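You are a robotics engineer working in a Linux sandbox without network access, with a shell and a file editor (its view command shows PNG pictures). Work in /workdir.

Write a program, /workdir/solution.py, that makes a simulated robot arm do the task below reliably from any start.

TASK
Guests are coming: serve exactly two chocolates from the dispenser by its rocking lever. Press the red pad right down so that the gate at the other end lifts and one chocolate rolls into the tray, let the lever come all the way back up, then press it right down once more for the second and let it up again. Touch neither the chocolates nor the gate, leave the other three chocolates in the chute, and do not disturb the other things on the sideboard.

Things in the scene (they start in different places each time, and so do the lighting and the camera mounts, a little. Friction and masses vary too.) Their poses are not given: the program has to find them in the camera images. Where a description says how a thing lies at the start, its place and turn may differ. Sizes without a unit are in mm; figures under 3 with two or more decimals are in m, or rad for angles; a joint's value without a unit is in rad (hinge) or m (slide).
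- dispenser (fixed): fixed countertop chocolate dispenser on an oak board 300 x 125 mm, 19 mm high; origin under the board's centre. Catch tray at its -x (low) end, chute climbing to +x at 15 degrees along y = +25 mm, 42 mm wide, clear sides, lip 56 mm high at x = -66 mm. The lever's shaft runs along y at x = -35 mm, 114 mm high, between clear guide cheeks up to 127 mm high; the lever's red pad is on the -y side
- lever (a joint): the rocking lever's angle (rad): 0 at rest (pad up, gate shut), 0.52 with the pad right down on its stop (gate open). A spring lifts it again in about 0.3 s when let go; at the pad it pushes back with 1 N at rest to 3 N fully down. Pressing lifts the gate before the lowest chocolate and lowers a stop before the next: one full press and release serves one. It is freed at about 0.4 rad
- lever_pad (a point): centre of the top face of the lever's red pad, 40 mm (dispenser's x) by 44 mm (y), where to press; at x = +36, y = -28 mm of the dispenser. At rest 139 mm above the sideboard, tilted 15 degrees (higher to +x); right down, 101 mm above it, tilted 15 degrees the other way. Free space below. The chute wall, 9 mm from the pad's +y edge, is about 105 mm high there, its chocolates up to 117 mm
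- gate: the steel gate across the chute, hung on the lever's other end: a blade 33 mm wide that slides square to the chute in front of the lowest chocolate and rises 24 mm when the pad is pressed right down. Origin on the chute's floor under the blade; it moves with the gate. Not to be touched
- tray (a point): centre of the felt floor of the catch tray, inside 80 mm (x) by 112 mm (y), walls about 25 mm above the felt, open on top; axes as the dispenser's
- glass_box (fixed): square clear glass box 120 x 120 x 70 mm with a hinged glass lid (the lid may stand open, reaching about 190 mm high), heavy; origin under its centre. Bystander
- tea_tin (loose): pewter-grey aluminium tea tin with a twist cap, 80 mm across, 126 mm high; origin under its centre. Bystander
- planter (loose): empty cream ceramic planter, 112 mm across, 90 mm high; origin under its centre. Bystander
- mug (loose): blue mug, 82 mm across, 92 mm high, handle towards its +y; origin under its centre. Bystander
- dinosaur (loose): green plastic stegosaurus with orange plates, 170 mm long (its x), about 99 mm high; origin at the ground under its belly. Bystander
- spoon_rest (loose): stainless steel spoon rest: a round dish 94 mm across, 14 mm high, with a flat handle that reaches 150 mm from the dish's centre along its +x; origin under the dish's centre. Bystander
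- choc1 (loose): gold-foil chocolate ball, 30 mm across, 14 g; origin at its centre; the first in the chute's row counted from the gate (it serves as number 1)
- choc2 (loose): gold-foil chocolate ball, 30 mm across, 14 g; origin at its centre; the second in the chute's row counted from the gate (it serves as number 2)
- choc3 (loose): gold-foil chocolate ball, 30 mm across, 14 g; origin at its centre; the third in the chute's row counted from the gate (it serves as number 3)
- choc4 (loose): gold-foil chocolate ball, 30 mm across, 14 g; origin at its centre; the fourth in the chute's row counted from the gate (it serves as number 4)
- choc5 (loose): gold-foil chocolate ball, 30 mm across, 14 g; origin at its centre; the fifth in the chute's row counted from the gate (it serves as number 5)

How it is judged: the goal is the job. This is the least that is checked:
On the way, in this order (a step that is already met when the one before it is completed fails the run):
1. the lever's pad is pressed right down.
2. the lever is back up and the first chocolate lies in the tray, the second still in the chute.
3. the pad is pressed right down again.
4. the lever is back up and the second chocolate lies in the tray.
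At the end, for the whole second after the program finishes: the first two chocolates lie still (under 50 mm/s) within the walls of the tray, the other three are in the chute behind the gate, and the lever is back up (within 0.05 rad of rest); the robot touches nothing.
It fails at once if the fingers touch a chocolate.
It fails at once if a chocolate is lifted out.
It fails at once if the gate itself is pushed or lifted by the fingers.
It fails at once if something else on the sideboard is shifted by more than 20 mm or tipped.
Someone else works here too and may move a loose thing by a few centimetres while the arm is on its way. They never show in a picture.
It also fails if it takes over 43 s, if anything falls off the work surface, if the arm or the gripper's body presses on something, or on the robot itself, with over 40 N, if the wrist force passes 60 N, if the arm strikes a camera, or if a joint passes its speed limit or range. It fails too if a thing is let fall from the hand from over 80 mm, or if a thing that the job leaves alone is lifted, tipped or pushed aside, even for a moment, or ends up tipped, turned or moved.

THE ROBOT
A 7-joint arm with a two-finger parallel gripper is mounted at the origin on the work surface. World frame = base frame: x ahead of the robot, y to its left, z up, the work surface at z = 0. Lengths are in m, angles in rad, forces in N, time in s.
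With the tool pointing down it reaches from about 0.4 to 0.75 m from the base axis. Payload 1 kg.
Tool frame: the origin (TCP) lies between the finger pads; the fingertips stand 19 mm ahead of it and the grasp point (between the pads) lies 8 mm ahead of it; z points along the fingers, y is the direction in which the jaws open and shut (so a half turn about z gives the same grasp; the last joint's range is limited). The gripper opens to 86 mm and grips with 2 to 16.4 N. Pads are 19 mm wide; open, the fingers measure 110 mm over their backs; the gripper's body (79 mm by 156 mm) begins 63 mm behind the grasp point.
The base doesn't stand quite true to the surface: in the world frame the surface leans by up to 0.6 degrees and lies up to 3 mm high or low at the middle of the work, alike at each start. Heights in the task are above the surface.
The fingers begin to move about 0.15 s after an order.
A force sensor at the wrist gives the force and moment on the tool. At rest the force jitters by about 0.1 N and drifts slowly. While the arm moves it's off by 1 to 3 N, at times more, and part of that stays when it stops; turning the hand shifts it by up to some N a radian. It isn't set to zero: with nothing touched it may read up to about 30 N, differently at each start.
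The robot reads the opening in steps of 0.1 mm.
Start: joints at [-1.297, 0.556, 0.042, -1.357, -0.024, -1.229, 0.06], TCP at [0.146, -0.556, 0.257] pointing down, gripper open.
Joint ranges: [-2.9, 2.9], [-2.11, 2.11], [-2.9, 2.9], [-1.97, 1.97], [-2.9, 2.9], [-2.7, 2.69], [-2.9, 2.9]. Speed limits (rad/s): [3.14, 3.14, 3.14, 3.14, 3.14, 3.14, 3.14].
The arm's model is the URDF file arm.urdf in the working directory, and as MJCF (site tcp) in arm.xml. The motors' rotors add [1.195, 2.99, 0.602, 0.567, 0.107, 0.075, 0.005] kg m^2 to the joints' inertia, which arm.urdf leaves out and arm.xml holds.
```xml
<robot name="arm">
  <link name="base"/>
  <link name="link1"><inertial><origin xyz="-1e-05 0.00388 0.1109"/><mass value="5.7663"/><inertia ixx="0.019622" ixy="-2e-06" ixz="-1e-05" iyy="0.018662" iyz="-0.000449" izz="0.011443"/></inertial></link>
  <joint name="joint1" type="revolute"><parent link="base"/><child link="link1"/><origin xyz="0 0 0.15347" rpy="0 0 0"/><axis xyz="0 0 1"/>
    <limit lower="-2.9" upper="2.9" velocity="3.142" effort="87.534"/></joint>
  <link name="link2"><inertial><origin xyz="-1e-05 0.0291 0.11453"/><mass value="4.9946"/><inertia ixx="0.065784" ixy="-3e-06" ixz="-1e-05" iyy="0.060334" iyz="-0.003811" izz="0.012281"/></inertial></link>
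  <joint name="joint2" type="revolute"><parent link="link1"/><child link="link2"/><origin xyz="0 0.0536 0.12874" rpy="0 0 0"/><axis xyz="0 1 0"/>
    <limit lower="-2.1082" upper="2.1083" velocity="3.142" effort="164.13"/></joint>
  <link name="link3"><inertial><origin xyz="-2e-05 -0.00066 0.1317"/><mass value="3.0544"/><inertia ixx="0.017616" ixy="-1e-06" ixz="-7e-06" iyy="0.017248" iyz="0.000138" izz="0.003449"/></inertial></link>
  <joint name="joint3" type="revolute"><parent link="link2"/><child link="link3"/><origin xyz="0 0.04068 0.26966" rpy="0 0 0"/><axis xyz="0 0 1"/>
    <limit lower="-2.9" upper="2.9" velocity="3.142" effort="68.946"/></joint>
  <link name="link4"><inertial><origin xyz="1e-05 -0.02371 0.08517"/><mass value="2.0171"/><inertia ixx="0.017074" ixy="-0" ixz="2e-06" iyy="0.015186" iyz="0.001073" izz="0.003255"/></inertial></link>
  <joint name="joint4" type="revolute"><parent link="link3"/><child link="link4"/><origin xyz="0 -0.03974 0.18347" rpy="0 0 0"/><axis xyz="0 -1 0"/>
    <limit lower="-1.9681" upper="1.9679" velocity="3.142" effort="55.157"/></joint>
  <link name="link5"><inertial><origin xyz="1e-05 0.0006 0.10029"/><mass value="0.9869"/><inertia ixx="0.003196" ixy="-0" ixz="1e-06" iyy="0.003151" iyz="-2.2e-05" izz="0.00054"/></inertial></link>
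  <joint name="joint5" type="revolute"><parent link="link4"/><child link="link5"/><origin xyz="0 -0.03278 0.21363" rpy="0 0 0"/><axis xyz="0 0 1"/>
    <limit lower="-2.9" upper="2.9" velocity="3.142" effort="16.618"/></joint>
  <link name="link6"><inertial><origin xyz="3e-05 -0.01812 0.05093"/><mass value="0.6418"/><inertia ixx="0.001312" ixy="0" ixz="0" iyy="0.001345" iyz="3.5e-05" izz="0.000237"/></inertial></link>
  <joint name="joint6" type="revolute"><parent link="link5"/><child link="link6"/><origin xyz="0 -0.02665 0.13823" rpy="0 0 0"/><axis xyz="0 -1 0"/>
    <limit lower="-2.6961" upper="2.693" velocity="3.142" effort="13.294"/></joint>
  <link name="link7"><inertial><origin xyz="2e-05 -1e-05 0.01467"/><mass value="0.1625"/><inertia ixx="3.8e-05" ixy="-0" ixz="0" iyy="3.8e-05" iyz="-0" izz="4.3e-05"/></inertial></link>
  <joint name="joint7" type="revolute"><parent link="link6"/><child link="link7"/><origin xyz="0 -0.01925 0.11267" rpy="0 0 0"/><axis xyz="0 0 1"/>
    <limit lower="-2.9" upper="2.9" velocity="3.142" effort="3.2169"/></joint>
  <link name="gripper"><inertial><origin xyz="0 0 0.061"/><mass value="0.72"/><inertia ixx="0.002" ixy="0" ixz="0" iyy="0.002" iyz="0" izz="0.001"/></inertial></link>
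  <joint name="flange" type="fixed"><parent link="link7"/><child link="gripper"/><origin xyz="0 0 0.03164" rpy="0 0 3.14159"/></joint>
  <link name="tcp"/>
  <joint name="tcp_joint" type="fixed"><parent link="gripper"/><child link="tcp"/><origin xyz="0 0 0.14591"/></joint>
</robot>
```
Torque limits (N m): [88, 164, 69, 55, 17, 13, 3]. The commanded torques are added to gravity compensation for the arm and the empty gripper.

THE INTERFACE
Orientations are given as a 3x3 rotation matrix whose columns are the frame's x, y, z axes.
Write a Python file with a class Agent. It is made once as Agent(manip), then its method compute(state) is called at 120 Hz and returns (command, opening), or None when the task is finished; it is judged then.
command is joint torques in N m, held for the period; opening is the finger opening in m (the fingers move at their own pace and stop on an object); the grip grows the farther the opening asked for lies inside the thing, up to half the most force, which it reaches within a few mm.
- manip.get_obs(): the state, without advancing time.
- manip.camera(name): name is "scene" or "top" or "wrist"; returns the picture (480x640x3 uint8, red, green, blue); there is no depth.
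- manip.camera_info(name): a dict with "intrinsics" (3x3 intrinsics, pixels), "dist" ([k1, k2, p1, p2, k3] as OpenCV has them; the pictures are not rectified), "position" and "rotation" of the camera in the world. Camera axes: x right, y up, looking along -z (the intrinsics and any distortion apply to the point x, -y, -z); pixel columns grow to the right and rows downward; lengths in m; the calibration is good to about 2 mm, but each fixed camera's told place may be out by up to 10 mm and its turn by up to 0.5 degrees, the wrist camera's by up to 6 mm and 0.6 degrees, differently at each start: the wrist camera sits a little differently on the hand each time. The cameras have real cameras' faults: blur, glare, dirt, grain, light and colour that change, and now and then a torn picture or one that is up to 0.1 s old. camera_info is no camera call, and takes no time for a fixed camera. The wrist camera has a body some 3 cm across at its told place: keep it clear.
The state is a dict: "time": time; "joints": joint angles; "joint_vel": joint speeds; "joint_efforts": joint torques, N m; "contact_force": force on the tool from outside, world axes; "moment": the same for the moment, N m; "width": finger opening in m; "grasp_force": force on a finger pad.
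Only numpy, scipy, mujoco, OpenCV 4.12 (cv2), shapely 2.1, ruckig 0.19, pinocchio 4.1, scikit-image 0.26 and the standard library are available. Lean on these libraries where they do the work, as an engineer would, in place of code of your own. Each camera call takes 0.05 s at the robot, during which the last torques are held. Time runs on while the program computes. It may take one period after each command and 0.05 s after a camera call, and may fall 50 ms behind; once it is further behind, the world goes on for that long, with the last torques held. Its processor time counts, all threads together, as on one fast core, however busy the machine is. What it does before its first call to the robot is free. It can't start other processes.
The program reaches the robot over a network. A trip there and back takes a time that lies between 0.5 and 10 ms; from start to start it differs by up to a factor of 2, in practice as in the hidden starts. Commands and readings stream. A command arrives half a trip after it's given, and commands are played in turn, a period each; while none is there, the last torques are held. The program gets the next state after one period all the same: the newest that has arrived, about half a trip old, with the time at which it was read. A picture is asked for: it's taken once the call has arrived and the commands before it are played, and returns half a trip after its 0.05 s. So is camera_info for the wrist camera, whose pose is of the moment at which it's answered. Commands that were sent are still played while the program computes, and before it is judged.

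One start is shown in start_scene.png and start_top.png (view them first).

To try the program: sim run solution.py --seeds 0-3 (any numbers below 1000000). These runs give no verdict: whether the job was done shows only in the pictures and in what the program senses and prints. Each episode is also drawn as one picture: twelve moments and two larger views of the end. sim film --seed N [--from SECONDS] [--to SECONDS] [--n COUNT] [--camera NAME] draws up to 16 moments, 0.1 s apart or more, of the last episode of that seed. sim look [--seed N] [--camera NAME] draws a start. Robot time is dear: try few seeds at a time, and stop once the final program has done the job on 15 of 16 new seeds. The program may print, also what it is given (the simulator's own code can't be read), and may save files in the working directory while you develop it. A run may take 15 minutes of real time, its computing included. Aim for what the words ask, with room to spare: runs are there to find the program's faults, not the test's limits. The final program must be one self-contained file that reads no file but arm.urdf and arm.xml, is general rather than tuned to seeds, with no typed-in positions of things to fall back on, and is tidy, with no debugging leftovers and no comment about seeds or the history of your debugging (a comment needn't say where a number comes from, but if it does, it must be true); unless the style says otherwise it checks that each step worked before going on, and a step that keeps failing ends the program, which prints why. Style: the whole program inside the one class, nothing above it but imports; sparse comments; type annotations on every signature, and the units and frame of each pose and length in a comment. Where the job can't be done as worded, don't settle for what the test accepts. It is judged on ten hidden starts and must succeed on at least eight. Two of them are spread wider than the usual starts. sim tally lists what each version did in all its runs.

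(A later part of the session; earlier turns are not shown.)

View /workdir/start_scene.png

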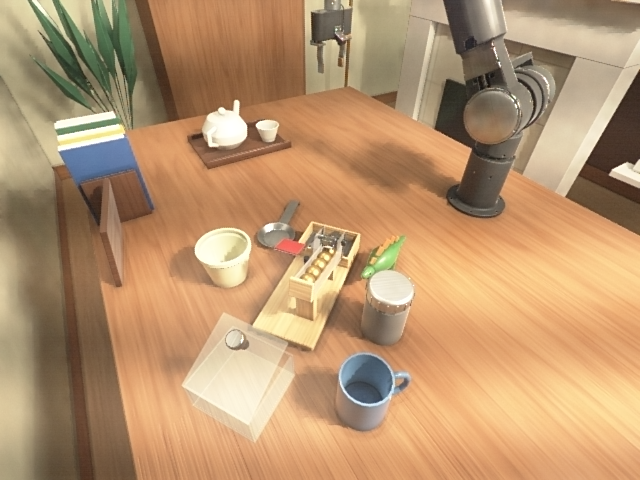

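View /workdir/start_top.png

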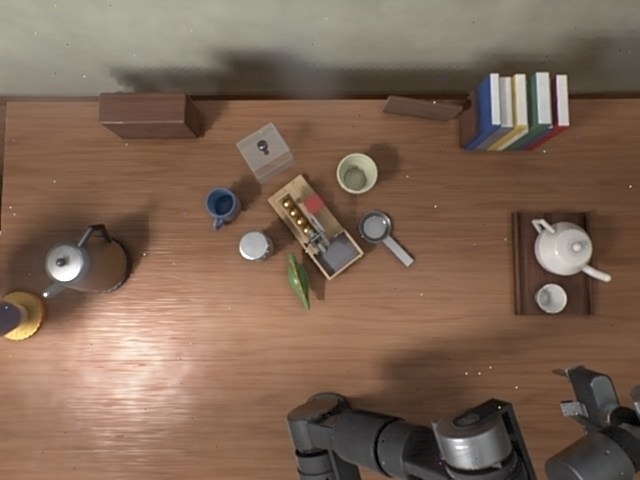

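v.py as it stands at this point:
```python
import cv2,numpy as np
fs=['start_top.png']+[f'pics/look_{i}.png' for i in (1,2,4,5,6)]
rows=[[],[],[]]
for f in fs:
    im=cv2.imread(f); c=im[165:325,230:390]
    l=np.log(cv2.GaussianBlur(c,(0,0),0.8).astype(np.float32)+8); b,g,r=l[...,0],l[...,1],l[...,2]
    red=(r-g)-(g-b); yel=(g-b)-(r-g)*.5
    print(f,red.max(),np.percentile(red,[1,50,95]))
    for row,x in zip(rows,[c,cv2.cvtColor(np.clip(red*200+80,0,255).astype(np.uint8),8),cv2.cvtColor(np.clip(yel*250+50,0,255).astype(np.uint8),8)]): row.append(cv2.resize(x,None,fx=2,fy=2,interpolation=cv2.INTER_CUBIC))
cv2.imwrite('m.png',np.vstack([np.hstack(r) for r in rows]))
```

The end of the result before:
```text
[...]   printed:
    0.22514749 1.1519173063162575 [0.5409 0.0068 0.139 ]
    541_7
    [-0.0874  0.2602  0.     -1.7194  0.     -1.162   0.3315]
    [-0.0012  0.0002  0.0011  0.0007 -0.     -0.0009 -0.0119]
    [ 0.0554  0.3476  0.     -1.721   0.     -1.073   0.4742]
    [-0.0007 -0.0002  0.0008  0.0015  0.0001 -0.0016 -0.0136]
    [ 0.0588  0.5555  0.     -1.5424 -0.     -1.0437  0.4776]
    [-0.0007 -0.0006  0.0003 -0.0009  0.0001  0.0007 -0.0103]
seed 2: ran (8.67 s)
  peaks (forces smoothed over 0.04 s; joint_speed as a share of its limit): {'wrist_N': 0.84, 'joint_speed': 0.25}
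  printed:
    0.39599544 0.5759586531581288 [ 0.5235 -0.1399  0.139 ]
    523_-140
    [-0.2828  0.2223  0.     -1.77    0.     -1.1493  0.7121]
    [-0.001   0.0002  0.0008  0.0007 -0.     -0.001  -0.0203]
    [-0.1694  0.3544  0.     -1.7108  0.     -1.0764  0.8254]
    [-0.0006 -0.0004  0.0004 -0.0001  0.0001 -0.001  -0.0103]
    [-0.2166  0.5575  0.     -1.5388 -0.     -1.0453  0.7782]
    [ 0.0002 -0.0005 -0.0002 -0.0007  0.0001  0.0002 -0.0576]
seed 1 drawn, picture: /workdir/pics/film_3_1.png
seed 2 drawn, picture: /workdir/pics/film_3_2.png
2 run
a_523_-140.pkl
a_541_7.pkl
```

```bash
cd /workdir; cat > v.py <<'E'
import cv2,numpy as np,pickle,glob
np.set_printoptions(precision=3,suppress=True,linewidth=170)
rows=[]
for f in sorted(glob.glob('d/a_*')):
    log,p=pickle.load(open(f,'rb')); rows.append(np.hstack([x[1][...,::-1] for x in p[2:5]]))
cv2.imwrite('m.png',np.vstack(rows))
cv2.imwrite('m2.png',cv2.resize(p[-1][1][...,::-1],None,fx=2,fy=2))
for st,q,v,a,t in log[::20]: print('%.2f'%st['time'],(q-st['joints'])*1000,t,st['contact_force'],st['width'])
E
python3 v.py
```

View /workdir/m.png

View /workdir/m2.png

```text
0.00 [0. 0. 0. 0. 0. 0. 0.] [ 0.04   0.007 -0.019 -0.025 -0.002 -0.004 -0.   ] [  2.145 -13.545  -6.161] 0.085536
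0.28 [ 0.055  0.438  0.178 -0.333  0.121  0.01  -0.011] [ 0.049  1.03   0.103 -0.229  0.024 -0.005 -0.   ] [  2.169 -13.505  -6.27 ] 0.070092
0.44 [ 0.122  0.377  0.137 -0.328  0.14  -0.04  -0.031] [ 0.82   0.814  0.28  -0.328  0.064 -0.011 -0.   ] [  2.001 -13.417  -6.098] 0.040392000000000004
0.61 [ 4.601 -1.279  0.508 -2.07   0.68   0.373  1.388] [ 6.904 -4.956  1.573 -1.161  0.346 -0.068  0.004] [  1.478 -13.236  -6.394] 0.010032000000000001
0.78 [ 3.921 -7.258 -0.759 -9.331  0.834  1.705  7.207] [  6.795 -14.685   0.66   -3.657   0.358  -0.259   0.021] [  1.889 -12.965  -8.159] 0.000528
0.94 [  2.868  -6.469  -2.56  -11.822   1.982   4.619  19.363] [  7.351 -13.106   0.149  -3.781   0.427  -0.123   0.055] [  1.062 -13.061  -6.281] 0.000528
1.11 [ 2.711 -3.609 -5.695 -7.509  3.482  9.321 38.418] [  7.396 -13.116  -1.125  -3.703   0.456   0.095   0.111] [  0.548 -13.281  -6.973] 0.000528
1.27 [ 3.433 -1.522 -9.832 -4.048  5.33  15.459 63.738] [  6.936 -12.955  -3.107  -3.801   0.474   0.396   0.192] [  2.864 -12.165  -4.665] 0.000528
1.44 [  3.997  -0.472 -13.263  -2.239   7.491  22.496  88.972] [  6.212 -12.931  -4.371  -3.798   0.566   0.73    0.261] [  6.209 -11.801  -7.78 ] 0.000528
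1.61 [ 3.066 -0.077 -8.56  -0.822 10.103 17.067 72.858] [  5.643 -12.296  -4.144  -3.761   0.825   0.664   0.275] [ 1.058 -9.3   -8.16 ] 0.000528
1.77 [ 1.736  0.039 -4.403  0.204 12.629  9.037 44.472] [  4.809 -11.979  -4.285  -3.648   1.08    0.649   0.274] [  1.244 -12.166  -6.211] 0.000528
1.94 [ 0.867  0.169 -1.854  0.747 11.538  3.674 18.327] [  4.018 -11.236  -4.374  -3.549   1.005   0.655   0.264] [  5.537 -10.318  -6.97 ] 0.000528
2.11 [ 0.298  0.258 -0.212  0.93   5.064  0.759  0.162] [  3.353 -10.306  -4.394  -3.377   0.958   0.674   0.25 ] [  1.879 -11.641  -6.353] 0.000528
2.27 [-0.306  0.287  0.584  0.971  1.764 -0.498 -9.894] [ 2.803 -9.692 -4.37  -3.234  0.944  0.686  0.238] [  4.442 -11.665  -4.767] 0.000528
2.44 [ -0.837   0.267   0.953   0.995   0.63   -0.957 -13.83 ] [ 2.46  -9.353 -4.254 -3.104  0.951  0.703  0.227] [  1.889 -12.918  -5.852] 0.000528
2.61 [ -1.245   0.29    1.008   0.923   0.349  -1.066 -13.999] [ 2.413 -9.363 -4.173 -3.032  0.961  0.697  0.219] [  2.382 -11.927  -5.14 ] 0.000528
2.77 [ -1.343   0.218   0.943   0.776   0.377  -0.967 -12.205] [ 2.927 -9.738 -3.985 -3.075  0.996  0.693  0.212] [  2.261 -12.391  -5.679] 0.000528
2.94 [ -1.249   0.191   1.1     0.658   0.219  -0.926 -11.901] [  3.781 -10.188  -3.645  -3.108   1.033   0.681   0.203] [  2.267 -12.562  -6.074] 0.000528
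3.11 [ -1.269   0.199   1.088   0.678   0.014  -0.9   -11.898] [ 3.562 -9.952 -3.539 -3.033  1.035  0.68   0.194] [  2.46  -12.491  -6.174] 0.000528
3.27 [ -1.235   0.15    1.063   0.671   0.006  -0.937 -11.911] [  3.362 -10.02   -3.497  -2.959   1.03    0.667   0.186] [  2.555 -12.488  -6.12 ] 0.000528
3.50 [ -1.26    0.159   1.094   0.692  -0.004  -0.922 -11.886] [ 3.085 -9.889 -3.408 -2.878  1.019  0.664  0.177] [  2.474 -12.35   -6.107] 0.000528
3.67 [ -0.36    0.742   1.083   0.642   0.005  -0.33  -10.992] [ 4.764 -5.912 -2.744 -2.97   1.121  0.783  0.175] [  2.431 -12.362  -6.1  ] 0.000528
3.83 [ 1.398  7.413  1.235  0.583  0.136 -0.844 -0.086] [ 4.969 11.41  -1.838 -3.553  1.259  0.772  0.201] [  2.385 -12.537  -6.42 ] 0.000528
4.00 [ 1.89  12.533  1.229  2.834  0.127 -3.239 25.775] [ 4.914 13.127 -1.631 -3.175  1.27   0.756  0.259] [  1.949 -12.399  -6.706] 0.000528
4.17 [ 1.224  8.102  0.958  2.508  0.037 -2.57  32.765] [ 4.331 11.042 -1.774 -2.994  1.231  0.726  0.259] [  2.329 -12.426  -5.976] 0.000528
4.33 [ 0.418  3.986  0.72   2.043 -0.041 -1.535 23.62 ] [ 3.504  9.66  -2.001 -2.75   1.168  0.688  0.257] [  2.286 -12.914  -5.181] 0.000528
4.50 [-0.195  1.571  0.583  1.764 -0.083 -1.124  9.172] [ 2.956  9.017 -2.104 -2.507  1.13   0.663  0.244] [  2.83  -11.976  -5.406] 0.000528
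4.67 [-0.477  0.463  0.644  1.57  -0.039 -1.352 -5.011] [ 3.193  9.378 -1.958 -2.352  1.14   0.666  0.227] [  2.774 -12.83   -6.273] 0.000528
4.83 [ -0.621   0.011   0.847   1.495   0.085  -1.602 -12.909] [ 3.79  10.338 -1.603 -2.233  1.18   0.684  0.217] [  2.577 -12.484  -5.758] 0.000528
5.00 [ -0.7    -0.158   0.841   1.504   0.101  -1.614 -13.624] [ 3.714 10.259 -1.559 -2.031  1.179  0.678  0.21 ] [  2.508 -12.806  -5.733] 0.000528
5.17 [ -0.735  -0.165   0.845   1.535   0.087  -1.599 -13.626] [ 3.595 10.223 -1.471 -1.854  1.174  0.67   0.2  ] [  2.537 -12.579  -5.836] 0.000528
5.38 [ -0.719  -0.171   0.848   1.495   0.072  -1.64  -13.635] [ 3.447  9.886 -1.432 -1.644  1.163  0.665  0.19 ] [  2.56  -12.556  -5.575] 0.000528
5.55 [ -0.771   0.724   0.926   3.696   0.138  -1.404 -13.601] [ 3.202 13.958 -1.099  0.819  1.118  0.812  0.181] [  2.913 -12.707  -5.106] 0.000528
5.72 [ -0.44    1.121   0.873  16.015   0.022  -8.993 -13.268] [ 3.35  14.818 -0.829  4.599  1.027  0.803  0.171] [  1.32  -12.618  -7.059] 0.000528
5.88 [  0.26    1.32    0.702  13.769   0.092  -9.434 -12.576] [ 4.056 14.292 -0.648  3.762  1.084  0.72   0.163] [  2.133 -12.427  -6.291] 0.000528
6.05 [  0.935   0.97    0.599   8.059   0.24   -5.814 -11.72 ] [ 4.184 11.738 -0.683  3.365  1.094  0.678  0.156] [  3.257 -13.825  -4.857] 0.000528
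6.22 [ -0.493   0.519   0.236   3.787   0.069  -2.469 -10.92 ] [ 3.788  9.161 -0.936  3.013  1.062  0.638  0.149] [  2.527 -11.484  -4.776] 0.000528
6.38 [ -0.718   0.027   0.134   1.132   0.11   -0.405 -10.401] [ 3.839  7.64  -0.997  2.883  1.055  0.63   0.141] [  2.276 -12.386  -6.48 ] 0.000528
6.55 [ -0.629  -0.272   0.24   -0.394   0.114   0.539 -10.205] [ 3.777  9.3   -0.896  2.957  1.065  0.662  0.134] [  2.942 -12.28   -5.942] 0.000528
6.72 [ -0.729  -0.579   0.218  -0.868   0.079   0.709 -10.26 ] [ 3.463 10.371 -0.896  3.1    1.053  0.693  0.127] [  2.666 -12.736  -5.936] 0.000528
6.88 [ -0.729  -0.598   0.226  -0.882   0.107   0.712 -10.282] [ 3.32  10.214 -0.907  3.045  1.052  0.697  0.119] [  2.84  -12.314  -6.004] 0.000528
7.05 [ -0.755  -0.628   0.264  -0.868   0.121   0.724 -10.229] [ 3.067 10.011 -0.94   2.95   1.049  0.7    0.112] [  2.967 -12.561  -6.103] 0.000528
```

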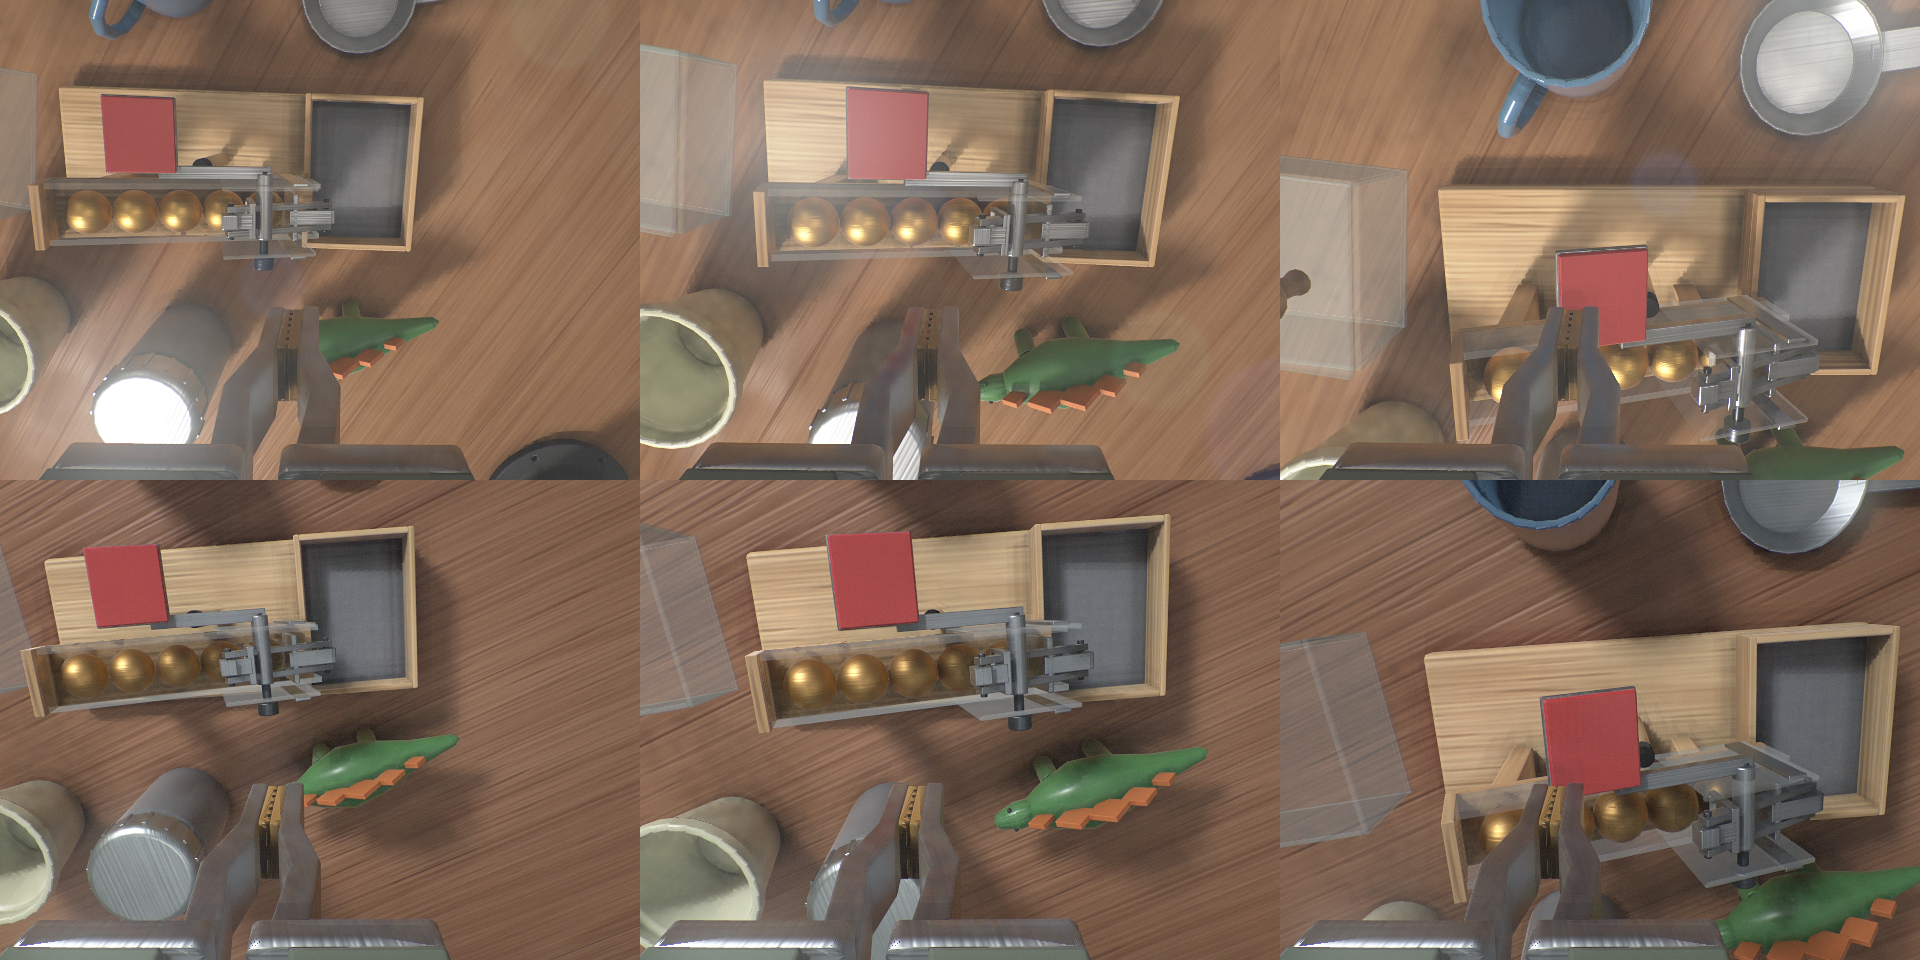

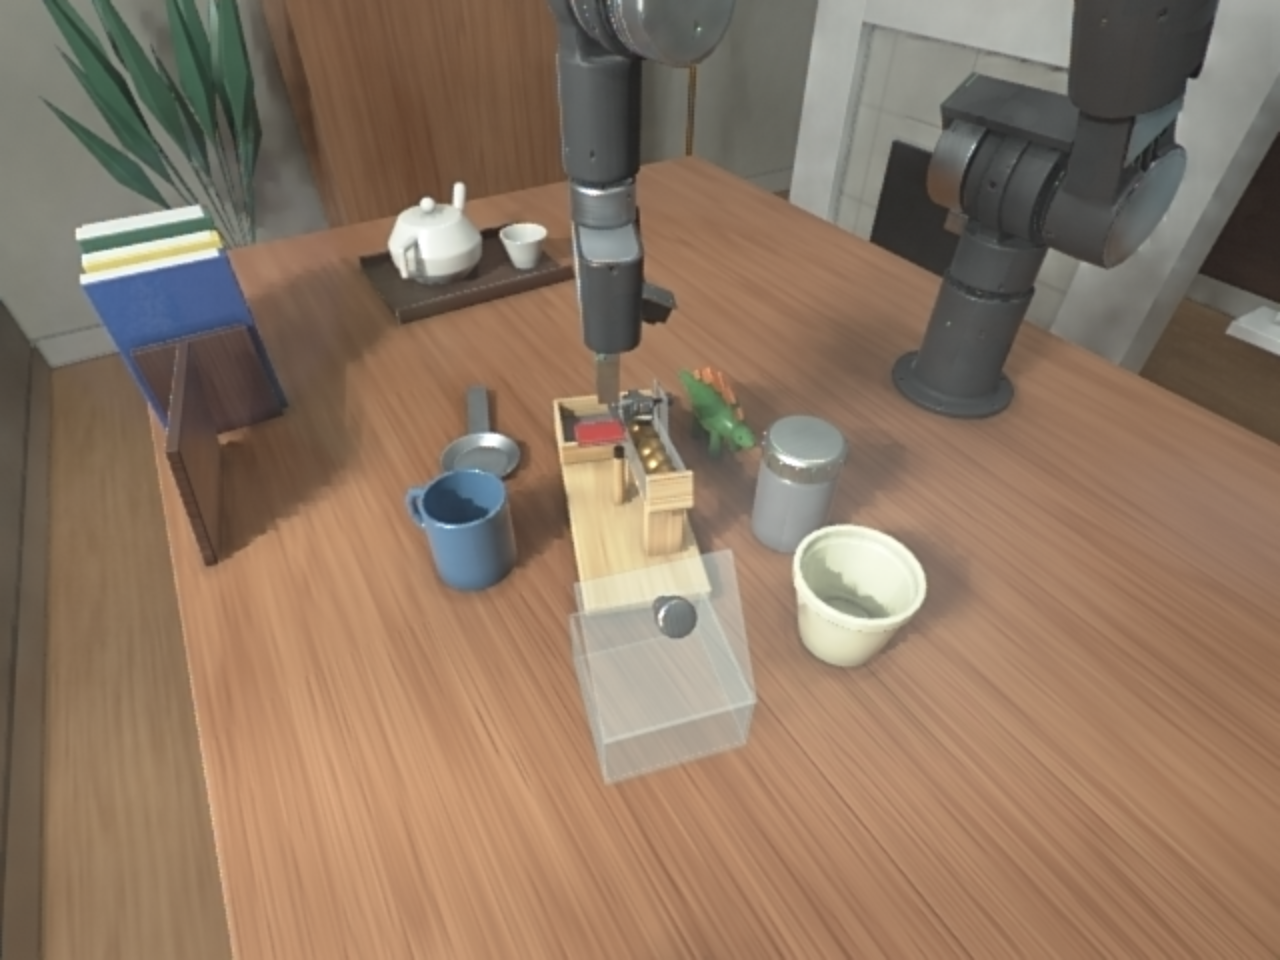

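```bash
cd /workdir; cat > idf.py <<'E'
import numpy as np,pickle,glob,mujoco,cv2,sys
from scipy.signal import savgol_filter as sg
np.set_printoptions(precision=3,suppress=True,linewidth=170)
M=mujoco.MjModel.from_xml_path('arm.xml');M.opt.gravity[:]=0;D=mujoco.MjData(M)
img=np.full((800,1600,3),255,np.uint8)
for k,f in enumerate(sorted(glob.glob('d/a_*'))):
    log,p=pickle.load(open(f,'rb'))
    t=np.array([l[0]['time'] for l in log]);q=np.array([l[0]['joints'] for l in log]);v=np.array([l[0]['joint_vel'] for l in log]);u=np.array([l[4] for l in log])
    print(t[:16], 'vel noise',v[-30:].std(0), q[-30:].std(0)*1e3)
    a=sg(v,15,2,deriv=1,delta=1/120,axis=0);vs=sg(v,15,2,axis=0);r=[]
    for i in range(len(t)):
        D.qpos[:]=q[i];D.qvel[:]=vs[i];D.qacc[:]=a[i];mujoco.mj_inverse(M,D);r.append(u[max(i-2,0)]-D.qfrc_inverse)
    r=np.array(r)
    for j in range(7):
        m=abs(vs[:,j])>.02
        if m.sum()>10: print(j,m.sum(),np.linalg.lstsq(np.c_[np.sign(vs[m,j]),vs[m,j]],r[m,j],rcond=None)[0])
        sc=[8,16,6,6,1.5,1.2,.4][j]
        for x,y in zip(vs[:,j],r[:,j]): cv2.circle(img,(int(j%4*400+200+np.sign(x)*abs(x)**.5*190),int(j//4*400+200-y/sc*190)),1,[(255,0,0),(0,0,255)][k])
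        cv2.line(img,(j%4*400+10,j//4*400+200),(j%4*400+390,j//4*400+200),(0,0,0))
    n,im,c,st=p[4];D.qpos[:]=st['joints'];mujoco.mj_forward(M,D);R=D.site_xmat[0].reshape(3,3);P=D.site_xpos[0]
    print('cam',R.T@(c['position']-P)); X=((P+R@[.0095,0,.019])-c['position'])@c['rotation']*[1,-1,-1];print(c['intrinsics']@X/X[2])
cv2.imwrite('m.png',img)
E
python3 idf.py
```

View /workdir/m.png

```text
[0.    0.008 0.017 0.025 0.033 0.042 0.05  0.058 0.067 0.075 0.083 0.092 0.1   0.225 0.233 0.242] vel noise [0.    0.001 0.    0.001 0.001 0.    0.001] [0.023 0.018 0.019 0.016 0.015 0.015 0.018]
0 461 [3.839 2.233]
1 462 [10.361  6.58 ]
2 107 [3.877 0.79 ]
3 434 [3.174 1.292]
4 49 [1.061 0.055]
5 306 [0.693 0.354]
6 279 [0.218 0.17 ]
cam [ 0.066  0.011 -0.126]
[288.08 295.69   1.  ]
[0.    0.008 0.017 0.025 0.033 0.042 0.05  0.058 0.067 0.075 0.083 0.092 0.1   0.217 0.225 0.233] vel noise [0.    0.    0.    0.001 0.    0.    0.   ] [0.018 0.018 0.012 0.016 0.021 0.016 0.016]
0 387 [3.825 2.308]
1 452 [10.303  7.264]
2 107 [3.876 0.938]
3 343 [3.174 1.327]
4 50 [1.059 0.218]
5 307 [0.694 0.365]
6 246 [0.219 0.164]
cam [ 0.066  0.011 -0.126]
[288.104 295.574   1.   ]
```

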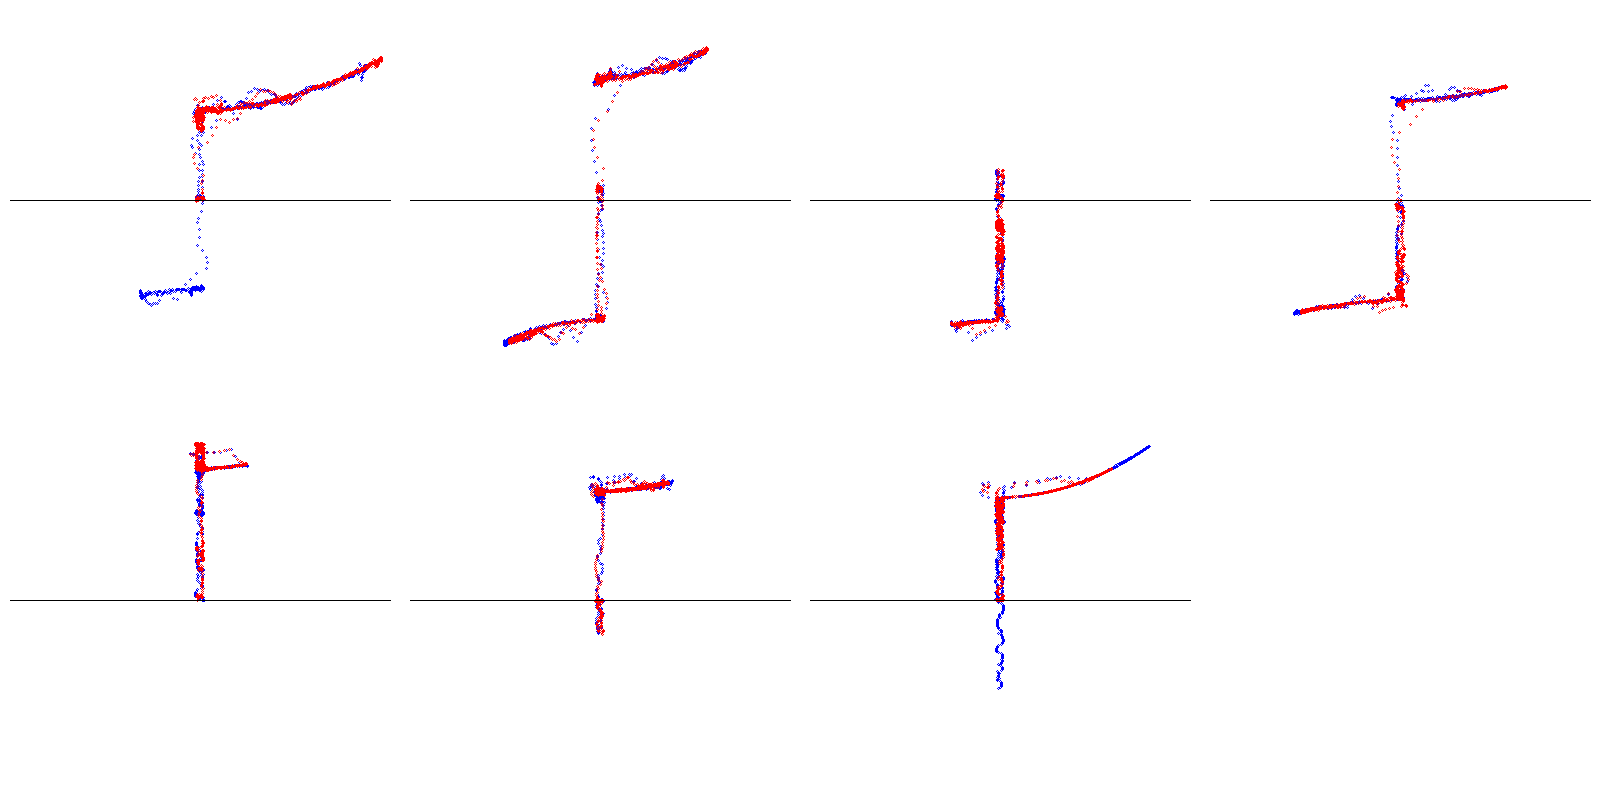

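```bash
cd /workdir; cat > solution.py <<'E'
from collections.abc import Callable, Generator
from typing import Any

import cv2
import mujoco
import numpy as np
from scipy.ndimage import map_coordinates
from scipy.optimize import least_squares
from scipy.spatial.transform import Rotation


class Agent:
    """Serves two chocolates by pressing the dispenser's pad twice with the shut fingertips.

    Units are m, rad, N and s. "World" is the robot's base frame. "Dispenser" has its origin under
    the board's centre, x up the chute and z up. A dispenser pose is (x m, y m, yaw rad), world.
    Each step is a generator that yields one set of joint torques per control period.
    """

    DT = 1 / 120  # s
    SERVINGS = 2
    PRESS_TRIES = 3
    LOOK_TRIES = 8
    LAST_PRESS_START = 31.0  # s

    # Dispenser frame, m
    PAD = np.array([0.036, -0.028, 0.139])  # centre of the pad's face at rest
    PAD_HALF = np.array([0.0193, 0.022])  # half its size seen from above
    PAD_DOWN_Z = 0.101
    SLOPE = 0.268  # rise per run along x, of the chute and of the pad at rest
    TRAY = np.array([-0.106, 0.0, 0.037])  # centre of a chocolate in the middle of the tray
    TRAY_HALF = np.array([0.040, 0.056])
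    ROW = np.array([[-0.037 + 0.029 * i, 0.025, 0.079 + 0.0078 * i] for i in range(5)])
    CHOCOLATE_RADIUS = 0.015

    # Fingertip places, dispenser frame, m
    PAD_VIEW = np.array([0.030, 0.035, 0.265])
    TRAY_VIEW = np.array([-0.080, 0.050, 0.280])
    HOVER = np.array([0.039, -0.030, 0.165])

    TIP_AHEAD = 0.019  # m from the TCP along the tool's z
    STOP_BAND = 0.009  # m above and below PAD_DOWN_Z in which the lever's stop is expected
    STOP_FORCE = 8.0  # N, well above the spring's push
    PRESS_SPEED = 0.040  # m/s
    CREEP_SPEED = 0.008  # m/s

    BANDWIDTH = 18.0  # rad/s
    EXTRA_STIFFNESS = np.array([0, 0, 100, 100, 20, 15, 4.0])  # N m/rad
    DRY_FRICTION = np.array([3.8, 10.2, 3.8, 3.15, 1.05, 0.69, 0.21])  # N m
    VISCOUS_FRICTION = np.array([2.2, 6.8, 0.9, 1.3, 0.15, 0.35, 0.16])  # N m s/rad

    def __init__(self, manip: Any) -> None:
        self.manip = manip
        self.model = mujoco.MjModel.from_xml_path("arm.xml")
        self.model.opt.gravity[:] = 0  # the robot compensates gravity itself
        self.data = mujoco.MjData(self.model)
        cv2.setNumThreads(1)
        self.state = manip.get_obs()
        self.q_ref = np.array(self.state["joints"])
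        self.pose = np.zeros(3)  # dispenser pose, set by _survey
        self.hand_side = 1.0  # +1 with the wrist camera on the dispenser's -y side, else -1
        self.steps = self._run()

    def compute(self, state: dict[str, Any]) -> tuple[np.ndarray, float] | None:
        self.state = state
        torque = next(self.steps, None)
        return None if torque is None else (torque, 0.0)

    # ---- The job ----

    def _run(self) -> Generator[np.ndarray, None, None]:
        try:
            yield from self._survey()
            yield from self._serve()
            print("Done: two chocolates are in the tray, three in the chute, and the lever is up.")
        except RuntimeError as failure:
            print(f"Stopped: {failure}.")
        yield from self._hold(0.3)

    def _survey(self) -> Generator[np.ndarray, None, None]:
        tolerance = np.array([0.01, 0.01, 0.15])  # m, m, rad
        try:
            self.pose = yield from self._look("top", self._find_dispenser, tolerance, "the dispenser")
        except RuntimeError:
            self.pose = yield from self._look("scene", self._find_dispenser, tolerance, "the dispenser")
        bearing = np.arctan2(self.pose[1], self.pose[0])
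        self.hand_side = 1.0 if np.sin(self.pose[2] - bearing) > -0.7 else -1.0
        yield from self._swing_to(self.PAD_VIEW)
        self.pose = yield from self._look("wrist", self._fit_pad, tolerance / 5, "the pad")

    def _serve(self) -> Generator[np.ndarray, None, None]:
        served = yield from self._count_served()
        misses = 0
        while served < self.SERVINGS:
            if misses == self.PRESS_TRIES:
                raise RuntimeError(f"{misses} presses in a row served nothing")
            if self.state["time"] > self.LAST_PRESS_START:
                raise RuntimeError(f"no time for another press, with {served} served")
            yield from self._work_lever()
            count = yield from self._count_served()
            misses = 0 if count > served else misses + 1
            served = count
        if served > self.SERVINGS:
            raise RuntimeError(f"the dispenser let out {served} chocolates")

    def _count_served(self) -> Generator[np.ndarray, None, int]:
        yield from self._line_to(self.TRAY_VIEW, 1.3)
        count = yield from self._look("wrist", self._count_chocolates, 0.1, "the chocolates")
        return int(count)

    def _work_lever(self) -> Generator[np.ndarray, None, None]:
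        yield from self._line_to(self.HOVER + [0, 0, 0.04], 1.2)
        yield from self._line_to(self.HOVER, 0.6)
        before = yield from self._look("wrist", self._pad_offset, 0.001, "the pad")
        if np.abs(before).max() > 0.008:  # m
            raise RuntimeError("the pad is not at rest under the fingers")
        stop_z = yield from self._press()
        on_stop = stop_z is not None and stop_z < self.PAD_DOWN_Z + self.STOP_BAND
        if on_stop:
            yield from self._hold(0.9)  # the chocolate rolls out under the gate
        yield from self._line_to(self.HOVER, 1.2)
        if not on_stop:
            raise RuntimeError("the lever's stop was not felt at its height")
        for _ in range(3):
            after = yield from self._look("wrist", self._pad_offset, 0.001, "the pad")
            if np.linalg.norm(after - before) < 0.002:  # m
                return
        raise RuntimeError("the lever did not come back up")

    def _press(self) -> Generator[np.ndarray, None, float | None]:
        """Lowers the fingertips until they bear firmly; returns their height (m, world) if they do."""
        unloaded = 0.0
        for _ in range(12):
            unloaded += self.state["contact_force"][2] / 12
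            yield from self._hold(self.DT)
        tip, rotation = self._to_world(self.HOVER, self.pose), self._hand_rotation()
        speed, load, q_vel = 0.0, 0.0, np.zeros(7)
        while tip[2] > self.PAD_DOWN_Z - self.STOP_BAND:
            load += 0.3 * (self.state["contact_force"][2] - unloaded - load)
            creeping = tip[2] < self.PAD_DOWN_Z + self.STOP_BAND + 0.004
            if load > self.STOP_FORCE * (1 if creeping else 2):
                return float(self._tip(self.state["joints"])[0][2])
            wanted = self.CREEP_SPEED if creeping else self.PRESS_SPEED
            speed += np.clip(wanted - speed, -0.2 * self.DT, 0.2 * self.DT)
            tip[2] -= speed * self.DT
            q = self._solve(tip, rotation, self.q_ref)
            last_vel, q_vel = q_vel, (q - self.q_ref) / self.DT
            yield self._servo(q, q_vel, (q_vel - last_vel) / self.DT)
        return None

    # ---- Vision ----

    def _look(
        self,
        name: str,
        measure: Callable[[np.ndarray, dict[str, Any]], Any],
        tolerance: np.ndarray | float,
        subject: str,
    ) -> Generator[np.ndarray, None, Any]:
        """Takes pictures at rest until two of them give the same measurement, and returns their mean."""
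        results = []
        yield from self._hold(0.15)
        for _ in range(self.LOOK_TRIES):
            yield from self._hold(0.1)
            picture = cv2.GaussianBlur(self.manip.camera(name), (0, 0), 0.8)
            result = measure(np.log(picture.astype(np.float32) + 8), self.manip.camera_info(name))
            if result is None:
                continue
            for earlier in results:
                if np.all(np.abs(result - earlier) < tolerance):
                    return (result + earlier) / 2
            results.append(result)
        raise RuntimeError(f"could not make out {subject} with the {name} camera")

    def _find_dispenser(self, log_rgb: np.ndarray, camera: dict[str, Any]) -> np.ndarray | None:
        """Rough dispenser pose: a pad-sized red patch with a gold row and grey felt beside it."""
        gold = self._goldness(log_rgb)
        row = np.linspace(self.ROW[1], self.ROW[-1], 16)
        felt = self.TRAY + self._grid(self.TRAY_HALF - 0.015, 0.012)
        best_pose, best_score = None, 0.08
        for outline in self._red_outlines(log_rgb):
            points = self._unproject(outline, camera, np.array([0, 0, self.PAD[2]]), np.array([0, 0, 1]))
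            centre, size, _ = cv2.minAreaRect(points[:, :2].astype(np.float32))
            if min(size) < 0.025 or max(size) > 0.065:  # m
                continue
            for yaw in np.linspace(-np.pi, np.pi, 120, endpoint=False):
                pose = np.append(centre - self._to_world(self.PAD, np.array([0, 0, yaw]))[:2], yaw)
                values = self._sample(gold, camera, self._to_world(np.vstack([row, felt]), pose))
                on_row, on_felt = np.split(values, [len(row)])
                score = on_row.mean() - on_felt.mean() - on_felt.std()
                if score > best_score:
                    best_pose, best_score = pose, score
        return best_pose

    def _fit_pad(self, log_rgb: np.ndarray, camera: dict[str, Any]) -> np.ndarray | None:
        """Fine dispenser pose, from a rectangle fitted to the pad's outline."""
        points = self._pad_outline(log_rgb, camera)
        if points is None:
            return None

        def edge_distances(guess: np.ndarray) -> np.ndarray:
            """guess: the pad's x m, y m and turn rad (dispenser frame), and its apparent scale."""
            local = (points - guess[:2]) @ self._yaw_matrix(guess[2])[:2, :2]
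            return 1000 * (np.abs(local) - guess[3] * self.PAD_HALF).max(axis=1)  # mm

        fit = least_squares(edge_distances, [*points.mean(axis=0), 0, 1], loss="soft_l1", f_scale=0.5)
        x, y, turn, scale = fit.x
        if abs(scale - 1) > 0.12 or np.abs(fit.fun).mean() > 1.0:
            return None
        yaw = self.pose[2] + turn
        origin = self._to_world(np.array([x, y, 0]), self.pose) - self._yaw_matrix(yaw) @ self.PAD
        return np.append(origin[:2], yaw)

    def _pad_offset(self, log_rgb: np.ndarray, camera: dict[str, Any]) -> np.ndarray | None:
        """How far the pad's edge on the camera's side seems from its rest place (x, y m, dispenser)."""
        points = self._pad_outline(log_rgb, camera)
        if points is None:
            return None
        x, y = (points - self.PAD[:2]).T
        edge = np.percentile(self.hand_side * y, 10) + self.PAD_HALF[1]
        return np.array([np.percentile(x, [5, 95]).mean(), self.hand_side * edge])

    def _pad_outline(self, log_rgb: np.ndarray, camera: dict[str, Any]) -> np.ndarray | None:
        """The pad's outline, cast on the plane of its face at rest (x, y m, dispenser frame)."""
        axes = self._yaw_matrix(self.pose[2])
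        centre = self._to_world(self.PAD, self.pose)
        for outline in self._red_outlines(log_rgb):
            points = self._unproject(outline, camera, centre, axes @ [-self.SLOPE, 0, 1])
            local = ((points - centre) @ axes)[:, :2]
            if np.linalg.norm(local.mean(axis=0)) < 0.05 and np.ptp(local, axis=0).min() > 0.025:  # m
                return local + self.PAD[:2]
        return None

    def _count_chocolates(self, log_rgb: np.ndarray, camera: dict[str, Any]) -> int | None:
        return 0

    @staticmethod
    def _red_outlines(log_rgb: np.ndarray) -> list[np.ndarray]:
        """Outlines (pixels) of the red patches, largest first, each cut at half its own redness."""
        red = log_rgb @ np.float32([1, -2, 1])
        red -= np.median(red[::4, ::4])
        _, labels, stats, _ = cv2.connectedComponentsWithStats((red > 0.2).astype(np.uint8))
        outlines = []
        for label in 1 + np.argsort(-stats[1:, cv2.CC_STAT_AREA])[:8]:
            if stats[label, cv2.CC_STAT_AREA] < 80:
                break
            patch = labels == label
            mask = cv2.dilate(patch.astype(np.uint8), np.ones((7, 7)))
            mask &= red > np.percentile(red[patch], 75) / 2
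            contours, _ = cv2.findContours(mask, cv2.RETR_EXTERNAL, cv2.CHAIN_APPROX_NONE)
            outlines.append(max(contours, key=cv2.contourArea)[:, 0].astype(float))
        return outlines

    @staticmethod
    def _goldness(log_rgb: np.ndarray) -> np.ndarray:
        return log_rgb @ np.float32([-0.5, 1.5, -1])

    @staticmethod
    def _sample(image: np.ndarray, camera: dict[str, Any], points: np.ndarray) -> np.ndarray:
        """The image's values where the points (m, world) appear."""
        seen = (points.reshape(-1, 3) - camera["position"]) @ camera["rotation"] * [1, -1, -1]
        pixels = cv2.projectPoints(seen, np.zeros(3), np.zeros(3), camera["intrinsics"], camera["dist"])[0]
        values = map_coordinates(image, pixels[:, 0, ::-1].T, order=1, mode="nearest")
        return values.reshape(points.shape[:-1])

    @staticmethod
    def _unproject(
        pixels: np.ndarray, camera: dict[str, Any], point: np.ndarray, normal: np.ndarray
    ) -> np.ndarray:
        """Where the pixels' rays meet the plane through point (all m, world)."""
        flat = cv2.undistortPoints(pixels[:, None], camera["intrinsics"], camera["dist"])[:, 0]
        rays = (np.column_stack([flat, np.ones(len(flat))]) * [1, -1, -1]) @ camera["rotation"].T
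        return camera["position"] + rays * ((point - camera["position"]) @ normal / (rays @ normal))[:, None]

    # ---- Frames ----

    @staticmethod
    def _grid(half: np.ndarray, step: float) -> np.ndarray:
        """Level grid of offsets (m) within +-half in x and y."""
        xs, ys = (step * np.arange(-int(h / step), int(h / step) + 1) for h in half)
        return np.stack(np.meshgrid(xs, ys, [0.0], indexing="ij"), axis=-1).reshape(-1, 3)

    @staticmethod
    def _yaw_matrix(yaw: float) -> np.ndarray:
        return Rotation.from_rotvec([0, 0, yaw]).as_matrix()

    def _to_world(self, points: np.ndarray, pose: np.ndarray) -> np.ndarray:
        """Points (m) from the frame of a dispenser at pose to the world."""
        return points @ self._yaw_matrix(pose[2]).T + [pose[0], pose[1], 0]

    def _hand_rotation(self) -> np.ndarray:
        """Tool axes (world): pointing down, jaws along the chute so that the fingers stay clear of it."""
        side = self.hand_side
        return self._yaw_matrix(self.pose[2]) @ np.array([[0, -side, 0], [-side, 0, 0], [0, 0, -1]])

    # ---- Motion ----

    def _hold(self, duration: float) -> Generator[np.ndarray, None, None]:
        for _ in range(round(duration / self.DT)):
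            yield self._servo(self.q_ref, np.zeros(7), np.zeros(7))

    def _swing_to(self, place: np.ndarray) -> Generator[np.ndarray, None, None]:
        """Joint-space move of the fingertips to place (m, dispenser frame)."""
        start = self.q_ref
        goal = self._solve(self._to_world(place, self.pose), self._hand_rotation(), start)
        duration = max(2.0, 1.5 * np.abs(goal - start).max())
        yield from self._follow(lambda share: start + share * (goal - start), duration)

    def _line_to(self, place: np.ndarray, duration: float) -> Generator[np.ndarray, None, None]:
        """Straight move of the fingertips to place (m, dispenser frame)."""
        start, rotation, _ = self._tip(self.q_ref)
        shift = self._to_world(place, self.pose) - start
        turn = Rotation.from_matrix(self._hand_rotation() @ rotation.T).as_rotvec()

        def joints(share: float) -> np.ndarray:
            turned = Rotation.from_rotvec(share * turn).as_matrix() @ rotation
            return self._solve(start + share * shift, turned, self.q_ref)

        joints(1.0)  # fails before moving if the goal is out of reach
        yield from self._follow(joints, duration)

    def _follow(self, path: Callable[[float], np.ndarray], duration: float) -> Generator[np.ndarray, None, None]:
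        """Runs through the joint angles path(0) to path(1) with minimum jerk."""
        q_vel = np.zeros(7)
        for u in np.linspace(0, 1, round(duration / self.DT)):
            q = path(u**3 * (10 - 15 * u + 6 * u**2))
            last_vel, q_vel = q_vel, (q - self.q_ref) / self.DT
            yield self._servo(q, q_vel, (q_vel - last_vel) / self.DT)
        if np.linalg.norm(self._tip(self.q_ref)[0] - self._tip(self.state["joints"])[0]) > 0.008:  # m
            raise RuntimeError("the arm did not reach its goal")

    def _servo(self, q: np.ndarray, q_vel: np.ndarray, q_acc: np.ndarray) -> np.ndarray:
        """Computed-torque control with friction feedforward."""
        self.q_ref = q
        error, vel_error = q - self.state["joints"], q_vel - self.state["joint_vel"]
        self.data.qpos[:], self.data.qvel[:] = self.state["joints"], q_vel
        self.data.qacc[:] = q_acc + self.BANDWIDTH**2 * error + 1.6 * self.BANDWIDTH * vel_error
        mujoco.mj_inverse(self.model, self.data)
        # The error term lets a sticking joint creep towards its goal.
        sliding = np.tanh(q_vel / 0.004 + error / 0.002)
        friction = 0.9 * self.DRY_FRICTION * sliding + self.VISCOUS_FRICTION * q_vel
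        return self.data.qfrc_inverse + self.EXTRA_STIFFNESS * error + friction

    def _tip(self, q: np.ndarray) -> tuple[np.ndarray, np.ndarray, np.ndarray]:
        """The fingertips' position (m), axes and Jacobian, world."""
        self.data.qpos[:] = q
        mujoco.mj_kinematics(self.model, self.data)
        mujoco.mj_comPos(self.model, self.data)
        site = self.data.site("tcp")
        rotation = site.xmat.reshape(3, 3).copy()
        position = site.xpos + self.TIP_AHEAD * rotation[:, 2]
        jacobian = np.zeros((6, 7))
        mujoco.mj_jac(self.model, self.data, jacobian[:3], jacobian[3:], position, self.model.body("gripper").id)
        return position, rotation, jacobian

    def _solve(self, position: np.ndarray, rotation: np.ndarray, q: np.ndarray) -> np.ndarray:
        """Joint angles near q that put the fingertips at position (m, world); joint 3 stays as it is."""
        for _ in range(100):
            tip, axes, jacobian = self._tip(q)
            error = np.append(position - tip, Rotation.from_matrix(rotation @ axes.T).as_rotvec())
            if np.abs(error).max() < 1e-7:
                if np.all(np.abs(q) < self.model.jnt_range[:, 1] - 0.03):
                    return q
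                break
            jacobian[:, 2] = 0
            step = np.linalg.solve(jacobian.T @ jacobian + 1e-7 * np.eye(7), jacobian.T @ error)
            q = q + step / max(1.0, np.abs(step).max() / 0.2)
        raise RuntimeError("the dispenser is out of the arm's reach")
E
cat > off.py <<'E'
import cv2,numpy as np,pickle,glob,time
from solution import Agent
np.set_printoptions(precision=4,suppress=True,linewidth=170)
class Mn:
    def get_obs(s): return {'joints':np.array([-1.297, 0.556, 0.042, -1.357, -0.024, -1.229, 0.06])}
A=Agent(Mn())
L=lambda im:np.log(cv2.GaussianBlur(im,(0,0),.8).astype(np.float32)+8)
def px(c,P):
    X=(P.reshape(-1,3)-c['position'])@c['rotation']*[1,-1,-1]
    return cv2.projectPoints(X,np.zeros(3),np.zeros(3),c['intrinsics'],c['dist'])[0][:,0]
def overlay(im,c):
    im=cv2.resize(im[...,::-1],None,fx=1.5,fy=1.5)
    T=np.array([[A.TRAY[0]+a*.04,b*.056,z] for a in(-1,1) for b in(-1,1) for z in(.022,.047)])
    B=np.array([[a*.15,b*.0625,.019] for a in(-1,1) for b in(-1,1)])
    for u in px(c,A._to_world(np.vstack([A.ROW,T,B,A.PAD,[-.035,0,.114]]),A.pose)): cv2.circle(im,tuple((u*1.5).astype(int)),2,(255,255,0),-1)
    return im
if __name__=='__main__':
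  rows=[]
  for f in sorted(glob.glob('d/a_*')):
    log,p=pickle.load(open(f,'rb'))
    for i in(1,0):
        t=time.time();A.pose=A._find_dispenser(L(p[i][1]),p[i][2]);print(p[i][0],A.pose,time.time()-t)
    for i in(2,3):
        t=time.time();r=A._fit_pad(L(p[i][1]),p[i][2]);print(r,time.time()-t)
    A.pose=r;print(A._pad_offset(L(p[4][1]),p[4][2]))
    rows.append(np.hstack([overlay(*p[i][1:3])[:520] for i in(2,3)]))
  cv2.imwrite('m.png',np.vstack(rows))
E
python3 off.py
```

View /workdir/m.png

```text
scene [ 0.4853 -0.1418  1.3614] 0.03551006317138672
top [ 0.4778 -0.1319  0.4712] 0.029468297958374023
[ 0.4642 -0.1321  0.5126] 0.01211094856262207
[ 0.4646 -0.1317  0.5174] 0.012714385986328125
[ 0.0011 -0.0013]
scene [ 0.529   0.0429 -0.2618] 0.035123348236083984
top [ 0.5011 -0.0145  1.1519] 0.03955221176147461
[ 0.5064 -0.0251  1.2035] 0.012608051300048828
[ 0.5068 -0.0252  1.2063] 0.012711286544799805
[-0.0003 -0.001 ]
```

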